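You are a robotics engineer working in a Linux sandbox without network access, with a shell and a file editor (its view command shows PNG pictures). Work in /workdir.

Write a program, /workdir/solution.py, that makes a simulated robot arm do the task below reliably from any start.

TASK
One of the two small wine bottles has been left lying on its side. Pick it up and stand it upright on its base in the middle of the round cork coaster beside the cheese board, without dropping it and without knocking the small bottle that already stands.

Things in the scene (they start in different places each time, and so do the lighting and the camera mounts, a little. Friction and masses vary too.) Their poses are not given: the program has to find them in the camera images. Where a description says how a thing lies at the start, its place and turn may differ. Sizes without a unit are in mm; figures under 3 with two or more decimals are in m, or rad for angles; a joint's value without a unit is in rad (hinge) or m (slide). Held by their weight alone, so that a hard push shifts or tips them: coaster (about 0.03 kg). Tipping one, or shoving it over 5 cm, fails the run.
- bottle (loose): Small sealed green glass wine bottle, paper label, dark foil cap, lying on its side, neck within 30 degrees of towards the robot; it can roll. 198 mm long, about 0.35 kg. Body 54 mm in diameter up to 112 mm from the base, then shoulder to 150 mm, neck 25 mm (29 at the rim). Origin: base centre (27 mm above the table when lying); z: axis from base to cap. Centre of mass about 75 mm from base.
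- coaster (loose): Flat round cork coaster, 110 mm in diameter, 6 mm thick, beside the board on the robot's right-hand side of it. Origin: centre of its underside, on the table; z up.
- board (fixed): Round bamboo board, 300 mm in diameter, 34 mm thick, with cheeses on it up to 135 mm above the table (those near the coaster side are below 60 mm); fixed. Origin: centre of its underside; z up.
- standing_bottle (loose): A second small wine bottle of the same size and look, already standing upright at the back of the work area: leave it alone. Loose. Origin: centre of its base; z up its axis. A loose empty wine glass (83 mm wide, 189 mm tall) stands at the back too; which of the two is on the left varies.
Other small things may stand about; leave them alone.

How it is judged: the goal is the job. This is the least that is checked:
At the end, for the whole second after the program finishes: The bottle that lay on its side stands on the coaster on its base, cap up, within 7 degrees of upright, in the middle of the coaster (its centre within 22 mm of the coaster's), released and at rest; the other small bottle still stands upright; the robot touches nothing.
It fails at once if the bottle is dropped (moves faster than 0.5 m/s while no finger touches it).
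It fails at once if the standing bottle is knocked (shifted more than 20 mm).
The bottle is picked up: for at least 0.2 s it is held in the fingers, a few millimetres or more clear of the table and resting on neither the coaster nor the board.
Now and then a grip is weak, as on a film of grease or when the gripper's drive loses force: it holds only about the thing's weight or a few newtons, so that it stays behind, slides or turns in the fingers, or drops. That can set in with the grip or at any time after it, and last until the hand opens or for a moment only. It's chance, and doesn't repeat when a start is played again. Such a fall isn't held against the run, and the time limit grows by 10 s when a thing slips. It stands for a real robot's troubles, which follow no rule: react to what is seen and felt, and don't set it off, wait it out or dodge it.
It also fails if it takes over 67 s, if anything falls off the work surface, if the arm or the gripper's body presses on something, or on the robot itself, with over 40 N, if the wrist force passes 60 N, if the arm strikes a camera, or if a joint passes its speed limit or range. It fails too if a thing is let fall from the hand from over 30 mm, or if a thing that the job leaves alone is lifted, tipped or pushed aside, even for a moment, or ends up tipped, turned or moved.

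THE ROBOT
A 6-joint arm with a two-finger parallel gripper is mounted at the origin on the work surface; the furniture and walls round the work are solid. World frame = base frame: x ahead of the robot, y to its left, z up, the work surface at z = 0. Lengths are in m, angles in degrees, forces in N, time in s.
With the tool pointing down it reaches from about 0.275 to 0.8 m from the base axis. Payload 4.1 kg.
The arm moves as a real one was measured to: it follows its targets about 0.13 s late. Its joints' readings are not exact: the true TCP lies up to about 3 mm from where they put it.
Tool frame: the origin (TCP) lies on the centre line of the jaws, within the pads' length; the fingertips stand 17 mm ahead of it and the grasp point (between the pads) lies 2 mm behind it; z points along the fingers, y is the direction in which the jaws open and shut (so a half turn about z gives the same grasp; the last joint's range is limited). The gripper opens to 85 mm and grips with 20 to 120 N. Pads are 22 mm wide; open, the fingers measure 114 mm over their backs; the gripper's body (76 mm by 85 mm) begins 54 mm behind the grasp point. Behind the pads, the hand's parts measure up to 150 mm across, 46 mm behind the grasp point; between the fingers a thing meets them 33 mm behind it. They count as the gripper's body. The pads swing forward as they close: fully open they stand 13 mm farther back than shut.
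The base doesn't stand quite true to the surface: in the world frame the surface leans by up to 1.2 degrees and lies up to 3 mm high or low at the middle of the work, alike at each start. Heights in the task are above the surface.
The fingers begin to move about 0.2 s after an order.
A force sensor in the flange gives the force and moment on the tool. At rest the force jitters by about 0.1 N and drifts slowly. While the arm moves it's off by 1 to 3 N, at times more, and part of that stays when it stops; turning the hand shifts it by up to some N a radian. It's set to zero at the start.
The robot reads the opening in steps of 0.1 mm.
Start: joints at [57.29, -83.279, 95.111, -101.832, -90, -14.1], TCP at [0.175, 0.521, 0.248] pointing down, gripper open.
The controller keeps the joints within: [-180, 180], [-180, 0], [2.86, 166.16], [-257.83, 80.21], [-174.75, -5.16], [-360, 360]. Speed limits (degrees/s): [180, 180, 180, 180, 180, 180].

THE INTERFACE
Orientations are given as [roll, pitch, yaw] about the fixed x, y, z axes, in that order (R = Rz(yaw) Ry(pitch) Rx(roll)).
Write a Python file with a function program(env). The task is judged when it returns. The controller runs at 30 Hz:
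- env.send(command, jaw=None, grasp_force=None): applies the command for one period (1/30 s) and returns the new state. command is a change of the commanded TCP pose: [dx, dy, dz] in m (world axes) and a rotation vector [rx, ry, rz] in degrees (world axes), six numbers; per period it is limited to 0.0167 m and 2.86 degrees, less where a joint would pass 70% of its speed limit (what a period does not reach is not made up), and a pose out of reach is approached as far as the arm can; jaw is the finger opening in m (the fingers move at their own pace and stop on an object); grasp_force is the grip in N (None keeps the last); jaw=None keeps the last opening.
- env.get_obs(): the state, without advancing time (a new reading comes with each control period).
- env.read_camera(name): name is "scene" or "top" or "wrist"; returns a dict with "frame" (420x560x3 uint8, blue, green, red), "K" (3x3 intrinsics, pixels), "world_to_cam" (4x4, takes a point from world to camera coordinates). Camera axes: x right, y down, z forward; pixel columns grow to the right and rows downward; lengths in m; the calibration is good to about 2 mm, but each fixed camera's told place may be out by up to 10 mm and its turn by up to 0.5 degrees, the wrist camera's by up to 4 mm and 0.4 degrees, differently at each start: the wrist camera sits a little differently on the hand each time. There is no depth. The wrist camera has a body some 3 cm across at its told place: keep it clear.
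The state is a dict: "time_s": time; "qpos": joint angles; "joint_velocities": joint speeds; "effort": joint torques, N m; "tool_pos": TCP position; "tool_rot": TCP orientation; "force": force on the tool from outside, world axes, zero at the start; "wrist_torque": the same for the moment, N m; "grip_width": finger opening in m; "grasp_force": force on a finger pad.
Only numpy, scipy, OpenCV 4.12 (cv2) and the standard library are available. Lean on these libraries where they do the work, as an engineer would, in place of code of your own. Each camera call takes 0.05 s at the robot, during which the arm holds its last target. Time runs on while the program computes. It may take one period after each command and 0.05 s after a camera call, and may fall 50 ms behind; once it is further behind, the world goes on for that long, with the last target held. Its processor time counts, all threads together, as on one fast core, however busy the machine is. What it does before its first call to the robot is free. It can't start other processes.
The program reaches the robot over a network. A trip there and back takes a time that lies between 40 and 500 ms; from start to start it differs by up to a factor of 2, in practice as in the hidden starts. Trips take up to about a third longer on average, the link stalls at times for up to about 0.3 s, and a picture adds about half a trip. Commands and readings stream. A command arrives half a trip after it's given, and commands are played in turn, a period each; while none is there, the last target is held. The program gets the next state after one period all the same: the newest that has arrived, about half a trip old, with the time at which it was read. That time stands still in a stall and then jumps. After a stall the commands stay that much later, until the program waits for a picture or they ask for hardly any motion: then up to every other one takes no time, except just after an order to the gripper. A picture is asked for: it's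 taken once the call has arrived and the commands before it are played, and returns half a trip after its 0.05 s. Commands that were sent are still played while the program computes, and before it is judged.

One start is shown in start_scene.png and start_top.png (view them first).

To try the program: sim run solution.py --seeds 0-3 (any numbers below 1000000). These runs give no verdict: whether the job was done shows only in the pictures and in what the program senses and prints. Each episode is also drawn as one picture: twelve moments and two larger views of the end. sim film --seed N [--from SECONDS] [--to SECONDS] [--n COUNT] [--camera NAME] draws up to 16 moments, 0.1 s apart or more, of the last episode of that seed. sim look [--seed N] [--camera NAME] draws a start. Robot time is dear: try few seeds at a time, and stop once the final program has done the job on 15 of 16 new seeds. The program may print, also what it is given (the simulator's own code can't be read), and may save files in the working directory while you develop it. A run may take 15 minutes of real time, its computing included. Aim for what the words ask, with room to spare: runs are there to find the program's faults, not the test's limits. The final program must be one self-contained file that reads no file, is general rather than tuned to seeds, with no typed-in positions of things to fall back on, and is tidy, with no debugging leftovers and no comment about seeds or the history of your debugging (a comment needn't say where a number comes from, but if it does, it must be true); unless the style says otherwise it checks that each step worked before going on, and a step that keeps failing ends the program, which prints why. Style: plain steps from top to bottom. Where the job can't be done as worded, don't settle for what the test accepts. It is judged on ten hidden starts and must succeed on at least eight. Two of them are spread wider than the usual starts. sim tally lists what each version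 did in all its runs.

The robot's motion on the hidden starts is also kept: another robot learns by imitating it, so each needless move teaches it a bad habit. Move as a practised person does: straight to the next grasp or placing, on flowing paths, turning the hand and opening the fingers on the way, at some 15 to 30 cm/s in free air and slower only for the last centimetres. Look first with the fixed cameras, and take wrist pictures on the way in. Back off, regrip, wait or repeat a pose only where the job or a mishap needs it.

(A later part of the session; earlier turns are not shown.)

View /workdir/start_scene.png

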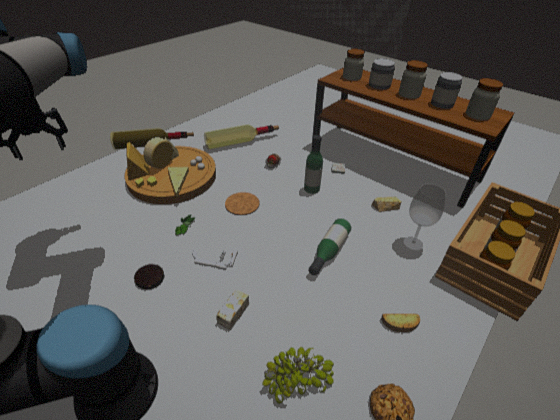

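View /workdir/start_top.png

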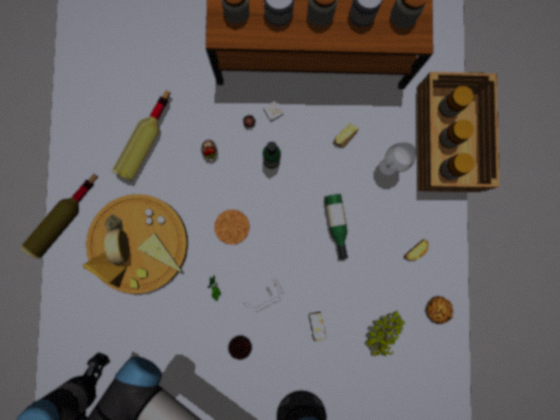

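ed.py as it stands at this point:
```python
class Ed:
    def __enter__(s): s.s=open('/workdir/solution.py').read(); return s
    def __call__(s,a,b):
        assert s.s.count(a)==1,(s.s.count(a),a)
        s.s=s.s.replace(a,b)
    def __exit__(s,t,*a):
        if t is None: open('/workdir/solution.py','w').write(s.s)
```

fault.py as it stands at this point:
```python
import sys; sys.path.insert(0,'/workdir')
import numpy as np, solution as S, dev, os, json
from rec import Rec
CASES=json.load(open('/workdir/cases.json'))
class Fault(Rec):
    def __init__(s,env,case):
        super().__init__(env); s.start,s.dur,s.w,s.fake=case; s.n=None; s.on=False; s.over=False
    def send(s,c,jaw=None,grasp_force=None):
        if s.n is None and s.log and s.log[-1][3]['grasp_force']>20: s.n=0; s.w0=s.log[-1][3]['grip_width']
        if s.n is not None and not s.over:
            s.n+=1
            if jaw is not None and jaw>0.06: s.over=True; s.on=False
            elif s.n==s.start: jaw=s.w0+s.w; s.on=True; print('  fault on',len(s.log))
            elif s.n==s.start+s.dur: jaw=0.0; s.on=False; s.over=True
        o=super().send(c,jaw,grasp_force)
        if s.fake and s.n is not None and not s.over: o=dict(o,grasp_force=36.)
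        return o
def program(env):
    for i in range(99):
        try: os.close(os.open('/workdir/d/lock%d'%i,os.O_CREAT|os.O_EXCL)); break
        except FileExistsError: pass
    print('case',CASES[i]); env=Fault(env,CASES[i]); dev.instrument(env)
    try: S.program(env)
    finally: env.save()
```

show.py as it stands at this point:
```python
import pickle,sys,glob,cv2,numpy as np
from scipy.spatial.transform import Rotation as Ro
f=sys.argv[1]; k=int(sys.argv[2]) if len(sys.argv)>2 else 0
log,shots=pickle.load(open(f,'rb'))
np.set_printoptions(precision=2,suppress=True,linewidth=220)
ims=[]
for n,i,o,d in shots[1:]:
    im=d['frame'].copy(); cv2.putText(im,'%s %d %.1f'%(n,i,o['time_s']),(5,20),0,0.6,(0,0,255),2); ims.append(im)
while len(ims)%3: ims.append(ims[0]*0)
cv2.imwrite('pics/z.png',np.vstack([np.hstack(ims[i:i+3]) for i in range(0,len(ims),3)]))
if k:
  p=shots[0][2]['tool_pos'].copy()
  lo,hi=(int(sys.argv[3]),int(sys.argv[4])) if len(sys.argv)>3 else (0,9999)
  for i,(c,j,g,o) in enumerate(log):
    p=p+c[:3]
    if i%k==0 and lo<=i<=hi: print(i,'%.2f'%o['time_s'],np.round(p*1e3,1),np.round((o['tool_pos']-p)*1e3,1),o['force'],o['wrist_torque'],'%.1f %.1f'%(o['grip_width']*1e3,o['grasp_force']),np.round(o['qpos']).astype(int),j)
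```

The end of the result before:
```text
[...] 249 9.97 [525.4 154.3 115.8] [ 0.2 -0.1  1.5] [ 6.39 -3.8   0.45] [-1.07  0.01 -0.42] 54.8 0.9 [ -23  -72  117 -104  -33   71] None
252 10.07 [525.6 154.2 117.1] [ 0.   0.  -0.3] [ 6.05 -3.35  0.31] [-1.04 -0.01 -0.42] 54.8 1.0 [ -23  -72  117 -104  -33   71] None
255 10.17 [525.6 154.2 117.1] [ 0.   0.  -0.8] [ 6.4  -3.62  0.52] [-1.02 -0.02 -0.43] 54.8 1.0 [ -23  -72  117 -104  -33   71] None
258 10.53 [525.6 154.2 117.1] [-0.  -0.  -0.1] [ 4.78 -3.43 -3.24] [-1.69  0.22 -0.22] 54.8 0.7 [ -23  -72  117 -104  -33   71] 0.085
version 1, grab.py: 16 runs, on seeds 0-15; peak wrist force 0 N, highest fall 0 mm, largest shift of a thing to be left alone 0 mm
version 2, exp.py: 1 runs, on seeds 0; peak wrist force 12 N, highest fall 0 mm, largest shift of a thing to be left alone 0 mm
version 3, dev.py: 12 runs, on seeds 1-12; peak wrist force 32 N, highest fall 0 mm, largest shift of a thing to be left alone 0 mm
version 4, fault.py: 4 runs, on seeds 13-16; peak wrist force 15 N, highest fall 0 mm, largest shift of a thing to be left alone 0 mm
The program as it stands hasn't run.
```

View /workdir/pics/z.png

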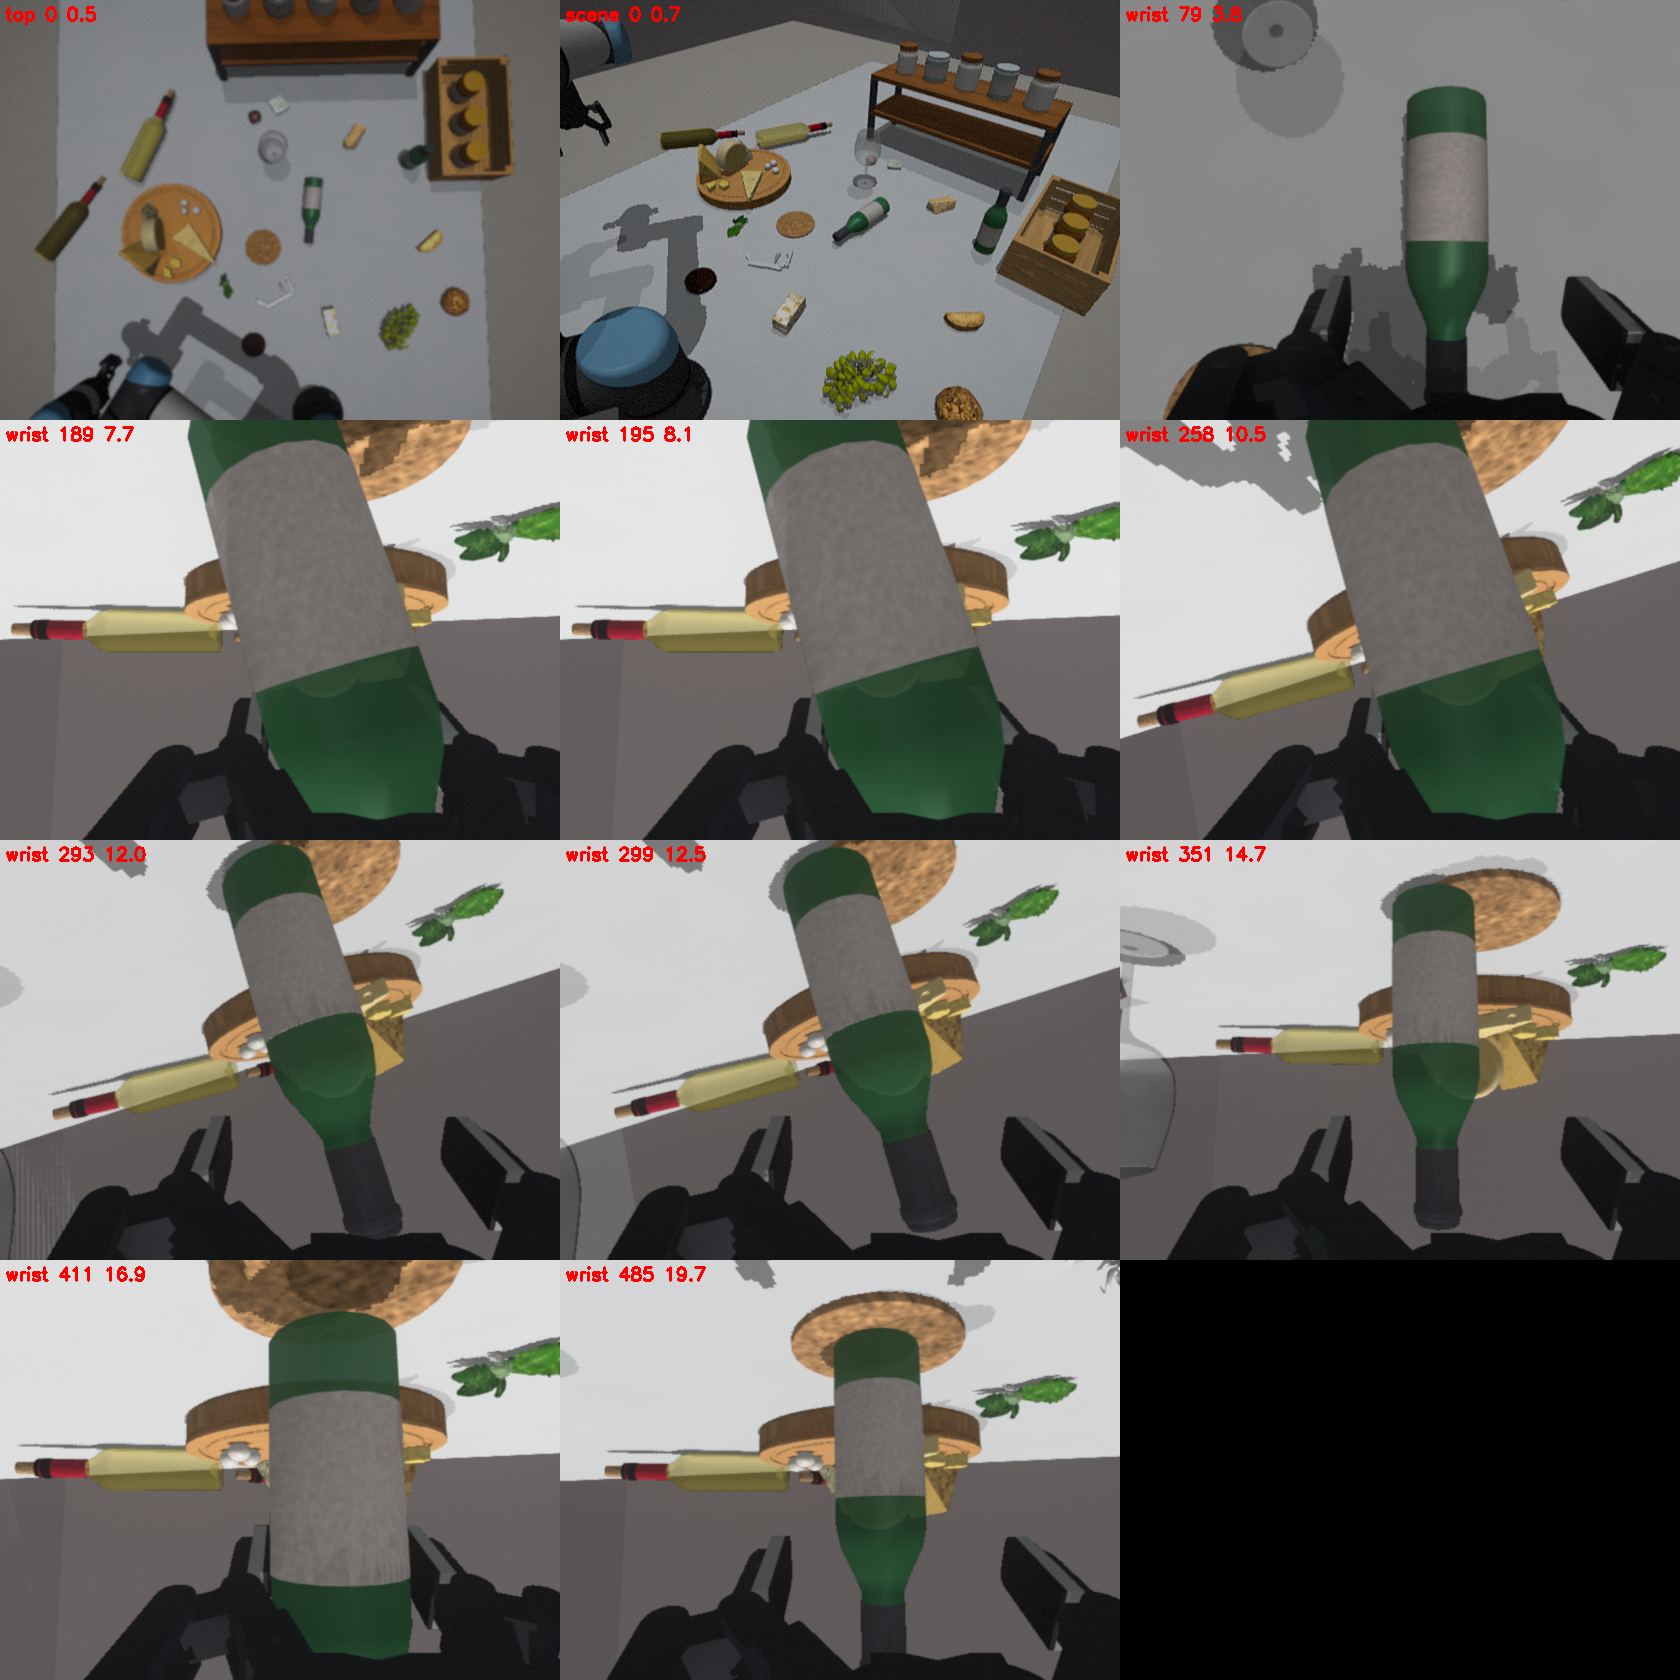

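```bash
cd /workdir; python - <<'E'
from ed import Ed
with Ed() as R:
    R("import Rotation\n","import Rotation, Slerp\n")
    R('''    def path(self, goal, via=()):
        """A smooth path to `goal`, drawn towards the (position, share of the turn) in `via`."""
        pos, rot = self.pose
''','''    def path(self, goal, via=(), start=None, long_way=False):
        """A smooth path to `goal`, drawn towards the (position, share of the turn) in `via`."""
        pos, rot = start or self.pose
''')
    R('''        rots = Rotation.from_rotvec(curve[:, 3:] * turn) * rot
''','''        if long_way:
            turn -= 2 * np.pi * unit(turn)
        rots = Rotation.from_rotvec(curve[:, 3:] * turn) * rot
''')
    R('''        joints[:, 5] += 2 * np.pi * np.round((np.radians(self.state["qpos"][5]) - joints[0, 5]) / (2 * np.pi))
''','''        if start is None:
            joints[:, 5] += 2 * np.pi * round((self.state["qpos"][5] - np.degrees(joints[0, 5])) / 360)
''')
    R('''        paces = np.minimum(pace, np.sqrt(np.minimum(start ** 2 + 2 * s / RAMP, end ** 2 + 2 * (s[-1] - s) / RAMP)))
''','''        ramps = np.minimum(start ** 2 + 2 * s / RAMP, end ** 2 + 2 * (s[-1] - s) / RAMP)
        paces = np.minimum(pace, np.sqrt(ramps))
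''')
    R('''        turns = (path.rot * path.rot[0].inv()).as_rotvec()
''','''        rot_at = Slerp(times, path.rot)
''')
    R('''            x = np.array([np.interp(t, times, column) for column in np.c_[path.pos, turns].T])
            self.step((x[:3], Rotation.from_rotvec(x[3:]) * path.rot[0]))
''','''            self.step((np.array([np.interp(t, times, x) for x in path.pos.T]), rot_at(t)))
''')
    R('''    if np.linalg.norm(here - there) < 0.12 and (goal[1] * arm.pose[1].inv()).magnitude() < 1.0:
        yield arm.path(goal)
''','''    turn = (goal[1] * arm.pose[1].inv()).magnitude()
    if np.linalg.norm(here - there) < 0.15 and turn < 1.0:
        yield arm.path(goal)
''')
    R('''        yield arm.path(goal, [*rise, (np.r_[there[:2], max(height, there[2])], 0.9)])
''','''        via = [*rise, (np.r_[there[:2], max(height, there[2])], 0.9)]
        yield arm.path(goal, via)
        if turn > 2.0:
            yield arm.path(goal, via, long_way=True)
''')
    a=R.s.index("    tall, options = scene.tall, []"); b=R.s.index("    if not arm.follow(path, end=0.25)")
    R(R.s[a:b],'''    itself = [(*bottle[0][:2], RADIUS, LENGTH)]
    options = [(np.inf, None, None)]
    for inward in sides_to_stand(bottle[0]) if stands(bottle) else [-UP]:
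        grasp = grasp_pose(bottle, inward)
        short = backed_off(grasp, STAND_OFF)
        way_in = path_cost(arm.path(grasp, start=short), scene.tall)
        for path in free_paths(arm, short):
            if not stands(bottle) or clearance(path, itself)[0].min() > 0.015:
                options.append((path_cost(path, scene.tall) + way_in, path, inward))
    cost, path, inward = min(options, key=lambda option: option[0])
    if np.isinf(cost):
        raise Failure("there is no clear way to the bottle")
''')
    R("def clearance(path, tall, held):","def clearance(path, tall, held=None):")
    R('''            if rim > 0.15:
                scene.coaster = coaster
            elif not update_coaster(arm, scene):
                print("the coaster is hidden; going by where it was last seen")
''','''            if rim > 0.2:
                scene.coaster = coaster
''')
    a=R.s.index("def update_coaster"); b=R.s.index("def set_down")
    R(R.s[a:b],"")
    R('''    pos, rot = placing_pose(arm.pose[1], held, target)
''','''    level_jaws = arm.pose[1] if stands(target) else grasp_pose(target, -UP)[1]
    pos, rot = placing_pose(level_jaws, held, target)
''')
    R('''        if stands(bottle):
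            target = np.r_[base[:2], np.clip(lowest(bottle), 0, COASTER_HEIGHT)], UP
        else:
            target = np.r_[base[:2], RADIUS], unit(np.r_[axis[:2], 0])
        if lowest(bottle) < 0.008 and''','''        floor = np.clip(lowest(bottle), 0, COASTER_HEIGHT)
        if stands(bottle):
            target = np.r_[base[:2], floor], UP
        else:
            target = np.r_[base[:2], floor + RADIUS], unit(np.r_[axis[:2], 0])
        if lowest(bottle) < 0.009 and''')
E
rm -f d/lock*; echo '[[8,7,0.006,0],[28,7,0.006,0],[44,7,0.006,0],[36,3,0.004,0]]' > cases.json; sim run fault.py --seeds 17-20
```

```text
seed 17: ran (17.53 s, 0.17 s of it while the program computed)
  peaks (forces smoothed over 0.04 s; joint_speed as a share of its limit): {'wrist_N': 9.33, 'joint_speed': 0.52}
  printed:
    case [8, 7, 0.006, 0]
      0.75 #0 survey ((array([ 0.5488, -0.2448,  0.0266]), array([-0.8537,  0.5208,  0.0002])), array([0.4616, 0.2305, 0.006 ]), array([ 0.7305,  0.1201,  0.7355, -0.2649]))
      3.93 #89 see_bottle (array([ 0.5622, -0.2486,  0.029 ]), array([-0.8596,  0.511 , -0.0056]))
      5.23 #128 pick 
      fault on 135
    felt the bottle slip or touch something
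      6.45 #154 see_held_bottle (array([-12.1821,  12.3355,  50.6371]), 10.9)
    try 1: the bottle has slipped in the fingers
      6.87 #160 see_held_bottle (array([-12.5453,  17.8629,  50.3721]), 8.8)
      8.59 #205 see_bottle (array([ 0.5282, -0.2023,  0.0269]), array([-0.8147,  0.5798, -0.0016]))
      9.02 #211 see_bottle (array([ 0.5282, -0.2023,  0.0271]), array([-0.8146,  0.5801, -0.0015]))
      9.85 #230 see_bottle (array([ 0.5283, -0.2021,  0.0282]), array([-0.8138,  0.5812, -0.0046]))
      11.13 #268 pick 
      13.39 #329 see_held_bottle (array([ 1.3245, -1.0185, -2.6969]), 0.0)
      13.39 #329 carry 
      14.69 #368 set_down (True, array([0.4696, 0.2214, 0.093 ]))
      16.18 #403 see_bottle (array([0.47  , 0.2232, 0.0009]), array([-0.0075,  0.0051,  1.    ]))
    done: the bottle stands 2 mm from the middle of the coaster
    saved /workdir/d/r22082616324.pkl
seed 18: ran (29.2 s, 0.16 s of it while the program computed)
  peaks (forces smoothed over 0.04 s; joint_speed as a share of its limit): {'wrist_N': 6.49, 'joint_speed': 0.46}
  printed:
    case [36, 3, 0.004, 0]
      0.69 #0 survey ((array([ 0.6715, -0.0846,  0.0266]), array([-0.9864,  0.1646,  0.0002])), array([0.6113, 0.1879, 0.006 ]), array([ 0.8298,  0.1568,  0.7748, -0.2682]))
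      3.86 #83 see_bottle (array([ 0.6663, -0.091 ,  0.0268]), array([-0.9874,  0.1585, -0.0013]))
      5.12 #121 pick 
      fault on 156
    felt the bottle slip or touch something
      7.12 #175 see_held_bottle None
    try 1: the bottle has left the fingers
      7.53 #181 see_held_bottle None
      9.27 #226 see_bottle None
      9.45 #226 see_bottle (array([0.4471, 0.0194, 0.0266]), array([-0.1479,  0.989 , -0.    ]))
      9.84 #232 see_bottle (array([0.4459, 0.0194, 0.0266]), array([-0.1339,  0.991 , -0.0001]))
      11.43 #274 see_bottle (array([0.4397, 0.0146, 0.0234]), array([-0.1318,  0.9913, -0.0004]))
      12.70 #312 pick 
    felt the bottle slip or touch something
      13.27 #323 see_held_bottle (array([ 1.0189,  0.187 , -2.7524]), 0.0)
    try 2: the bottle has slipped in the fingers
      13.67 #329 see_held_bottle (array([ 1.0218,  0.1605, -2.7614]), 0.0)
      14.99 #363 see_bottle (array([0.4396, 0.015 , 0.0248]), array([-0.1339,  0.991 , -0.0009]))
      15.39 #369 see_bottle (array([0.4397, 0.0147, 0.0245]), array([-0.1328,  0.9911, -0.0017]))
      15.66 #371 see_bottle (array([0.4397, 0.0148, 0.0246]), array([-0.1326,  0.9912, -0.0015]))
      16.89 #408 pick 
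    felt the bottle slip or touch something
      17.45 #419 see_held_bottle (array([ 0.4978,  0.3219, -1.6854]), 0.0)
    try 3: the bottle has slipped in the fingers
      17.82 #425 see_held_bottle (array([ 0.4967,  0.2811, -1.6782]), 0.0)
      19.17 #459 see_bottle (array([0.4395, 0.0151, 0.0248]), array([-0.1334,  0.9911, -0.0007]))
      19.56 #465 see_bottle (array([0.4397, 0.0149, 0.0245]), array([-0.1329,  0.9911, -0.0008]))
      19.77 #466 see_bottle (array([0.4397, 0.0149, 0.0246]), array([-0.133 ,  0.9911, -0.001 ]))
      21.02 #503 pick 
    felt the bottle slip or touch something
      21.57 #514 see_held_bottle (array([ 0.5615,  0.3076, -1.747 ]), 0.0)
    try 4: the bottle has slipped in the fingers
      21.97 #520 see_held_bottle (array([ 0.5082,  0.3562, -1.7333]), 0.0)
      23.31 #554 see_bottle (array([0.4394, 0.0152, 0.0248]), array([-0.1324,  0.9912, -0.0008]))
      23.70 #560 see_bottle (array([0.4397, 0.015 , 0.0245]), array([-0.1329,  0.9911, -0.0006]))
      23.93 #561 see_bottle (array([0.4397, 0.0151, 0.0245]), array([-0.1324,  0.9912, -0.0004]))
      25.17 #598 pick 
    felt the bottle slip or touch something
      25.73 #609 see_held_bottle (array([ 0.5809,  0.3149, -1.7494]), 0.0)
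    try 5: the bottle has slipped in the fingers
      26.12 #615 see_held_bottle (array([ 0.5801,  0.3181, -1.7513]), 0.0)
      27.46 #649 see_bottle (array([0.4395, 0.0154, 0.0249]), array([-0.1327,  0.9912, -0.0005]))
      27.86 #655 see_bottle (array([0.4397, 0.0152, 0.0245]), array([-0.1326,  0.9912, -0.0011]))
    stopped: the bottle is not on the coaster after 5 tries
    saved /workdir/d/r22109125325.pkl
seed 19: ran (21.52 s, 0.24 s of it while the program computed)
  peaks (forces smoothed over 0.04 s; joint_speed as a share of its limit): {'wrist_N': 12.91, 'joint_speed': 0.52}
  printed:
    case [44, 7, 0.006, 0]
      1.00 #0 survey ((array([ 0.5701, -0.1212,  0.0267]), array([-0.9359,  0.3523,  0.0002])), array([0.5178, 0.2469, 0.006 ]), array([ 0.7282,  0.0776,  0.7432, -0.2424]))
      4.08 #80 see_bottle (array([ 0.5628, -0.1301,  0.0235]), array([-0.9336,  0.3583, -0.001 ]))
      5.42 #120 pick 
      fault on 163
    felt the bottle slip or touch something
      7.84 #184 see_held_bottle (array([ 60.8998,  -7.3874, -38.7256]), 17.0)
    try 1: the bottle has slipped in the fingers
      8.29 #190 see_held_bottle (array([ 60.9031,  -7.3891, -38.7629]), 17.0)
      11.47 #285 set_down (True, array([0.5175, 0.1697, 0.1412]))
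      11.92 #291 see_held_bottle (array([ 60.1698,  -6.7866, -34.7937]), 15.4)
      13.62 #332 see_bottle (array([ 0.5197,  0.1588, -0.0015]), array([-0.0092, -0.0003,  1.    ]))
      14.06 #338 see_bottle (array([ 0.5194,  0.16  , -0.0017]), array([-0.0067, -0.004 ,  1.    ]))
      15.15 #359 see_bottle (array([ 0.5206,  0.158 , -0.0023]), array([-0.0099,  0.0046,  0.9999]))
      16.50 #399 pick 
      17.57 #423 see_held_bottle (array([-0.0583, -3.3641, -1.9428]), 0.0)
      17.57 #423 carry 
      18.60 #454 set_down (True, array([0.5086, 0.2413, 0.094 ]))
      20.15 #491 see_bottle (array([0.5121, 0.2437, 0.0034]), array([-0.0091,  0.01  ,  0.9999]))
    done: the bottle stands 3 mm from the middle of the coaster
    saved /workdir/d/r22090738760.pkl
seed 20: ran (19.02 s, 0.2 s of it while the program computed)
  peaks (forces smoothed over 0.04 s; joint_speed as a share of its limit): {'wrist_N': 12.19, 'joint_speed': 0.49}
  printed:
    case [28, 7, 0.006, 0]
      0.80 #0 survey ((array([ 0.5344, -0.2565,  0.0267]), array([-0.9577,  0.2878, -0.0001])), array([0.4827, 0.1768, 0.006 ]), array([ 0.7378, -0.2811,  0.7978,  0.0989]))
      4.22 #92 see_bottle (array([ 0.5383, -0.2378,  0.0269]), array([-0.9597,  0.2812, -0.0021]))
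      5.54 #131 pick 
      fault on 158
    felt the bottle slip or touch something
      7.31 #177 see_held_bottle (array([ 28.2162, -21.4264,  42.6555]), 50.7)
    try 1: the bottle has slipped in the fingers
      7.73 #183 see_held_bottle None
      9.46 #228 see_bottle (array([0.7068, 0.0546, 0.027 ]), array([-0.4192,  0.9079, -0.0058]))
      9.88 #234 see_bottle (array([0.7071, 0.0548, 0.0269]), array([-0.4191,  0.9079, -0.0057]))
      11.68 #281 see_bottle (array([0.7041, 0.0495, 0.0261]), array([-0.4165,  0.9091, -0.0023]))
      12.97 #320 pick 
      15.03 #374 see_held_bottle (array([ 2.2649, -0.5547, -3.4012]), 0.0)
      15.03 #374 carry 
      16.27 #411 set_down (True, array([0.4854, 0.1876, 0.0952]))
      17.66 #446 see_bottle (array([0.4858, 0.1892, 0.0031]), array([-0.0161,  0.0039,  0.9999]))
    done: the bottle stands 2 mm from the middle of the coaster
    saved /workdir/d/r22084531014.pkl
seed 17 drawn, picture: /workdir/pics/film_37_17.png
seed 18 drawn, picture: /workdir/pics/film_37_18.png
seed 19 drawn, picture: /workdir/pics/film_37_19.png
seed 20 drawn, picture: /workdir/pics/film_37_20.png
4 run
```

```bash
cd /workdir; python show.py d/r22109125325.pkl 1 304 328; python show.py d/r22090738760.pkl 4 160 292
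```

View /workdir/pics/film_37_20.png

```text
304 12.46 [427.6 105.1  26.1] [-0.1  0.1  0.2] [ 4.01 -1.19  1.17] [ 0.71  0.01 -0.11] 85.0 0.0 [  10  -75  128 -142 -115   93] None
305 12.48 [427.6 105.1  26.1] [-0.1  0.1  0.2] [ 3.19 -1.58  1.51] [ 0.71  0.   -0.1 ] 83.6 0.0 [  10  -75  128 -142 -115   93] None
306 12.53 [427.6 105.1  26.1] [-0.   0.   0.1] [ 3.54 -0.95  1.28] [ 0.7   0.01 -0.1 ] 78.3 0.0 [  10  -75  128 -142 -115   93] None
307 12.55 [427.6 105.1  26.1] [-0.  0.  0.] [ 3.98 -1.42  0.74] [ 0.69  0.02 -0.11] 75.0 0.0 [  10  -75  128 -142 -115   93] None
308 12.60 [427.6 105.1  26.1] [-0.  0.  0.] [ 3.6  -1.12  1.05] [ 0.69  0.02 -0.11] 68.2 0.0 [  10  -75  128 -142 -115   93] None
309 12.62 [427.6 105.1  26.1] [-0.  0.  0.] [ 3.78 -1.13  1.03] [ 0.7   0.03 -0.11] 64.7 0.0 [  10  -75  128 -142 -115   93] None
310 12.67 [427.6 105.1  26.1] [-0. -0. -0.] [ 3.54 -1.    1.05] [ 0.69  0.02 -0.1 ] 58.6 0.0 [  10  -75  128 -142 -115   93] None
311 12.70 [427.6 105.1  26.1] [0.1 0.  0. ] [-4.13  4.72 23.9 ] [-0.35  1.41 -0.86] 53.9 32.7 [  10  -75  128 -142 -115   93] None
312 12.72 [427.6 105.7  27.4] [ 0.3 -0.6 -1. ] [2.02 0.37 6.75] [ 0.42  0.47 -0.36] 53.7 35.5 [  10  -75  128 -142 -115   93] None
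313 12.76 [427.8 105.1  26.3] [-0.  0.  0.] [ 2.85 -1.03  5.41] [ 0.4   0.24 -0.27] 53.7 35.8 [  10  -75  128 -142 -115   93] None
314 12.80 [427.8 105.1  26.3] [-0.  0.  0.] [ 2.47 -0.79  5.22] [ 0.4   0.24 -0.26] 53.7 35.8 [  10  -75  128 -142 -115   93] None
315 12.83 [427.8 105.1  26.3] [-0.  0.  0.] [ 2.87 -0.68  5.09] [ 0.41  0.18 -0.24] 53.7 35.8 [  10  -75  128 -142 -115   93] None
316 12.86 [427.8 105.1  26.3] [-0.1  0.1  0.1] [ 5.3  -2.89  0.19] [ 0.53 -0.25  0.  ] 53.7 36.8 [  10  -75  128 -142 -115   93] None
317 12.90 [427.8 105.1  26.3] [-0.2  0.2  0.2] [ 4.84 -2.92 -0.91] [ 0.84 -0.05 -0.08] 53.7 37.0 [  10  -75  128 -142 -115   93] None
318 12.93 [427.8 105.1  26.3] [-0.1  0.2  0.1] [ 4.2  -1.67 -0.45] [ 0.93 -0.03 -0.09] 53.7 37.0 [  10  -75  128 -142 -115   93] None
319 12.96 [427.8 105.1  26.3] [-0.1  0.1  0.1] [ 3.54 -1.12  1.71] [ 0.82  0.14 -0.2 ] 53.7 37.3 [  10  -75  128 -142 -115   93] None
320 13.00 [427.8 105.1  26.3] [-0.1  0.1  0.1] [ 2.94 -1.01  3.21] [ 0.71  0.29 -0.29] 53.7 37.4 [  10  -75  128 -142 -115   93] None
321 13.03 [427.8 105.1  26.3] [-0.   0.1  0.1] [ 2.9  -1.14  3.19] [ 0.67  0.33 -0.32] 53.7 37.4 [  10  -75  128 -142 -115   93] None
322 13.07 [427.8 105.1  26.3] [-0.   0.1  0.1] [ 2.94 -1.32  3.46] [ 0.65  0.35 -0.32] 53.7 37.4 [  10  -75  128 -142 -115   93] None
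323 13.29 [427.8 105.1  26.3] [-0.   0.   0.1] [ 2.44 -1.08  3.83] [ 0.63  0.39 -0.35] 53.7 37.4 [  10  -75  128 -142 -115   93] None
324 13.32 [427.8 105.1  26.3] [-0.   0.   0.1] [ 2.38 -1.1   3.96] [ 0.62  0.39 -0.34] 53.7 37.4 [  10  -75  128 -142 -115   93] None
325 13.36 [427.8 105.1  26.3] [-0.   0.   0.1] [ 2.97 -1.38  4.1 ] [ 0.63  0.39 -0.35] 53.7 37.5 [  10  -75  128 -142 -115   93] None
326 13.36 [427.8 105.1  26.3] [-0.   0.   0.1] [ 2.97 -1.38  4.1 ] [ 0.63  0.39 -0.35] 53.7 37.5 [  10  -75  128 -142 -115   93] None
327 13.36 [427.8 105.1  26.3] [-0.   0.   0.1] [ 2.97 -1.38  4.1 ] [ 0.63  0.39 -0.35] 53.7 37.5 [  10  -75  128 -142 -115   93] None
328 13.46 [427.8 105.1  26.3] [-0.   0.   0.1] [ 2.36 -1.12  3.79] [ 0.62  0.39 -0.34] 53.7 37.5 [  10  -75  128 -142 -115   93] None
160 6.78 [488.1 123.5 139.8] [-11.8 -59.3  -6. ] [ 2.31 -1.19 -3.31] [-0.95  0.19 -0.02] 53.7 37.4 [ -21  -88  120 -116  -68   31] None
164 6.92 [493.8 152.2 139.8] [-12.2 -60.5  -2.8] [-0.14 -0.71 -3.07] [-1.19  0.08 -0.01] 53.7 37.4 [ -20  -86  118 -112  -62   36] None
168 7.05 [499.5 181.  138.4] [-12.3 -60.6   0.5] [ 2.46 -1.06 -4.77] [-1.45  0.03 -0.02] 53.7 37.4 [ -20  -84  117 -110  -56   41] None
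172 7.19 [505.  208.5 135. ] [-11.7 -57.6   4.2] [-0.51 -0.09 -5.32] [-1.71  0.02 -0.03] 53.7 37.5 [ -19  -82  117 -109  -49   47] None
176 7.32 [507.2 219.3 132.4] [ -8.2 -41.5   5.7] [-0.34 -1.36 -3.31] [-1.23  0.05 -0.01] 59.8 0.0 [ -18  -79  118 -109  -42   52] None
180 7.44 [507.2 219.3 132.4] [ -3.  -16.    2.8] [-0.95 -0.54  0.4 ] [-1.32  0.06 -0.04] 59.9 0.0 [ -17  -77  120 -111  -36   58] None
184 7.88 [507.2 219.3 132.4] [-0.  -0.  -0.1] [ 0.   -2.1  -2.51] [-1.68  0.09 -0.07] 37.0 31.3 [ -16  -75  121 -114  -31   62] None
188 8.01 [507.2 219.3 132.4] [-0.  -0.  -0.1] [-0.49 -1.89 -2.74] [-1.69  0.07 -0.07] 37.0 31.3 [ -16  -75  121 -114  -31   62] None
192 8.40 [507.5 217.6 132.8] [-0.4  1.7 -0.5] [-0.23 -1.93 -2.88] [-1.69  0.08 -0.07] 37.0 31.3 [ -16  -75  121 -114  -31   62] None
196 8.53 [508.4 213.3 133.9] [-1.3  5.8 -1.5] [-0.38 -1.96 -2.87] [-1.68  0.09 -0.07] 37.0 31.3 [ -16  -75  121 -114  -31   62] None
200 8.67 [509.3 209.2 134.9] [-1.7  8.1 -1.9] [-0.33 -0.69 -0.84] [-1.36  0.08 -0.02] 37.0 31.7 [ -17  -75  121 -112  -31   60] None
204 8.79 [510.1 205.2 135.9] [-1.7  8.4 -1.9] [-0.7   0.59  1.03] [-0.79  0.11  0.03] 37.0 32.4 [ -17  -75  120 -109  -30   58] None
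208 8.93 [510.9 201.4 136.8] [-1.5  7.8 -1.6] [-1.28  0.5   3.05] [-0.39  0.12  0.08] 37.0 32.9 [ -18  -74  119 -105  -29   55] None
212 9.07 [511.7 197.8 137.7] [-1.4  7.5 -1.5] [-0.97 -0.45  3.56] [-0.29  0.13  0.08] 37.0 33.0 [ -19  -73  119 -102  -28   52] None
216 9.20 [512.4 194.3 138.5] [-1.3  7.2 -1.5] [-1.05 -0.43  3.47] [-0.44  0.12  0.06] 37.0 32.8 [-20 -73 118 -98 -27  49] None
220 9.32 [513.1 190.8 139.4] [-1.4  7.2 -1.6] [-1.7   0.36  1.32] [-0.82  0.09  0.02] 37.0 32.4 [-20 -72 117 -95 -27  46] None
224 9.47 [513.8 187.4 140.2] [-1.4  6.8 -1.6] [ 0.25 -0.87 -2.1 ] [-1.56  0.07 -0.05] 37.0 31.6 [-21 -71 116 -91 -26  43] None
228 9.60 [514.5 184.1 141. ] [-1.5  6.7 -1.8] [-0.5   0.5  -5.47] [-2.38  0.11 -0.02] 37.0 30.8 [-21 -70 115 -87 -26  40] None
232 9.73 [515.2 180.9 141.8] [-1.5  6.6 -1.8] [-0.12  0.46 -4.94] [-2.33  0.12 -0.02] 37.0 31.0 [-22 -70 114 -84 -25  37] None
236 9.87 [515.9 177.6 142.6] [-1.5  6.5 -1.8] [-0.45  0.19 -3.99] [-2.39  0.11 -0.02] 37.0 30.8 [-22 -69 113 -80 -25  34] None
240 9.98 [516.5 174.4 143.4] [-1.6  6.9 -1.9] [ 0.06 -0.85 -5.95] [-2.34  0.11 -0.04] 37.0 31.0 [-23 -68 112 -77 -25  31] None
244 10.12 [517.2 171.1 144.2] [-1.6  6.9 -1.9] [-0.44  0.19 -4.16] [-2.42  0.11 -0.02] 37.0 30.8 [-23 -67 111 -73 -24  29] None
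248 10.25 [517.5 169.7 144.5] [-1.2  5.  -1.4] [-2.31 -0.5  -5.77] [-2.39  0.1  -0.03] 37.0 30.9 [-24 -66 110 -70 -24  26] None
252 10.41 [517.5 169.7 144.5] [-0.4  1.4 -0.6] [ 0.31 -0.86 -5.82] [-2.46  0.11 -0.03] 37.0 30.8 [-24 -65 109 -66 -24  22] None
256 10.54 [517.5 169.7 144.5] [-0.1  0.1 -0.3] [-0.25  0.59 -5.04] [-2.45  0.11 -0.02] 37.0 30.8 [-24 -65 109 -65 -24  21] None
260 10.67 [517.5 169.7 143.9] [-0.1  0.   0.5] [-0.55  0.55 -5.39] [-2.43  0.11 -0.02] 37.0 30.8 [-24 -65 109 -64 -24  21] None
264 10.80 [517.5 169.7 143.2] [-0.1  0.   1. ] [-0.72  0.61 -5.03] [-2.43  0.11 -0.03] 37.0 30.8 [-24 -65 109 -64 -24  21] None
268 10.93 [517.5 169.7 142.5] [-0.1  0.   1.2] [-0.29  0.78 -5.43] [-2.45  0.1  -0.02] 37.0 30.8 [-24 -64 109 -64 -24  21] None
272 11.07 [517.5 169.7 141.9] [-0.1  0.   1.2] [ 0.   -0.4  -4.77] [-2.44  0.11 -0.02] 37.0 30.8 [-24 -64 109 -64 -24  21] None
276 11.20 [517.5 169.7 141.2] [-0.1  0.   1.2] [-0.33 -0.57 -4.65] [-2.42  0.11 -0.03] 37.0 30.8 [-24 -64 109 -65 -24  21] None
280 11.33 [517.5 169.7 140.5] [-0.1  0.   1.2] [-0.07 -0.19 -5.01] [-2.43  0.1  -0.04] 37.0 30.8 [-24 -64 109 -65 -24  21] None
284 11.47 [517.4 169.7 141.3] [ 0.   0.  -0.1] [0.06 1.03 1.41] [-0.91  0.08  0.01] 37.0 32.5 [-24 -64 109 -65 -24  21] None
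288 11.60 [517.4 169.7 141.3] [ 0.2  0.1 -0.4] [-0.87  2.41 11.34] [1.42 0.07 0.12] 37.0 35.1 [-24 -64 109 -65 -24  21] None
292 11.92 [517.4 169.7 141.3] [-0.  0.  0.] [ 0.27  0.02 -0.71] [-1.53  0.1  -0.01] 37.0 31.8 [-24 -64 109 -65 -24  21] None
```

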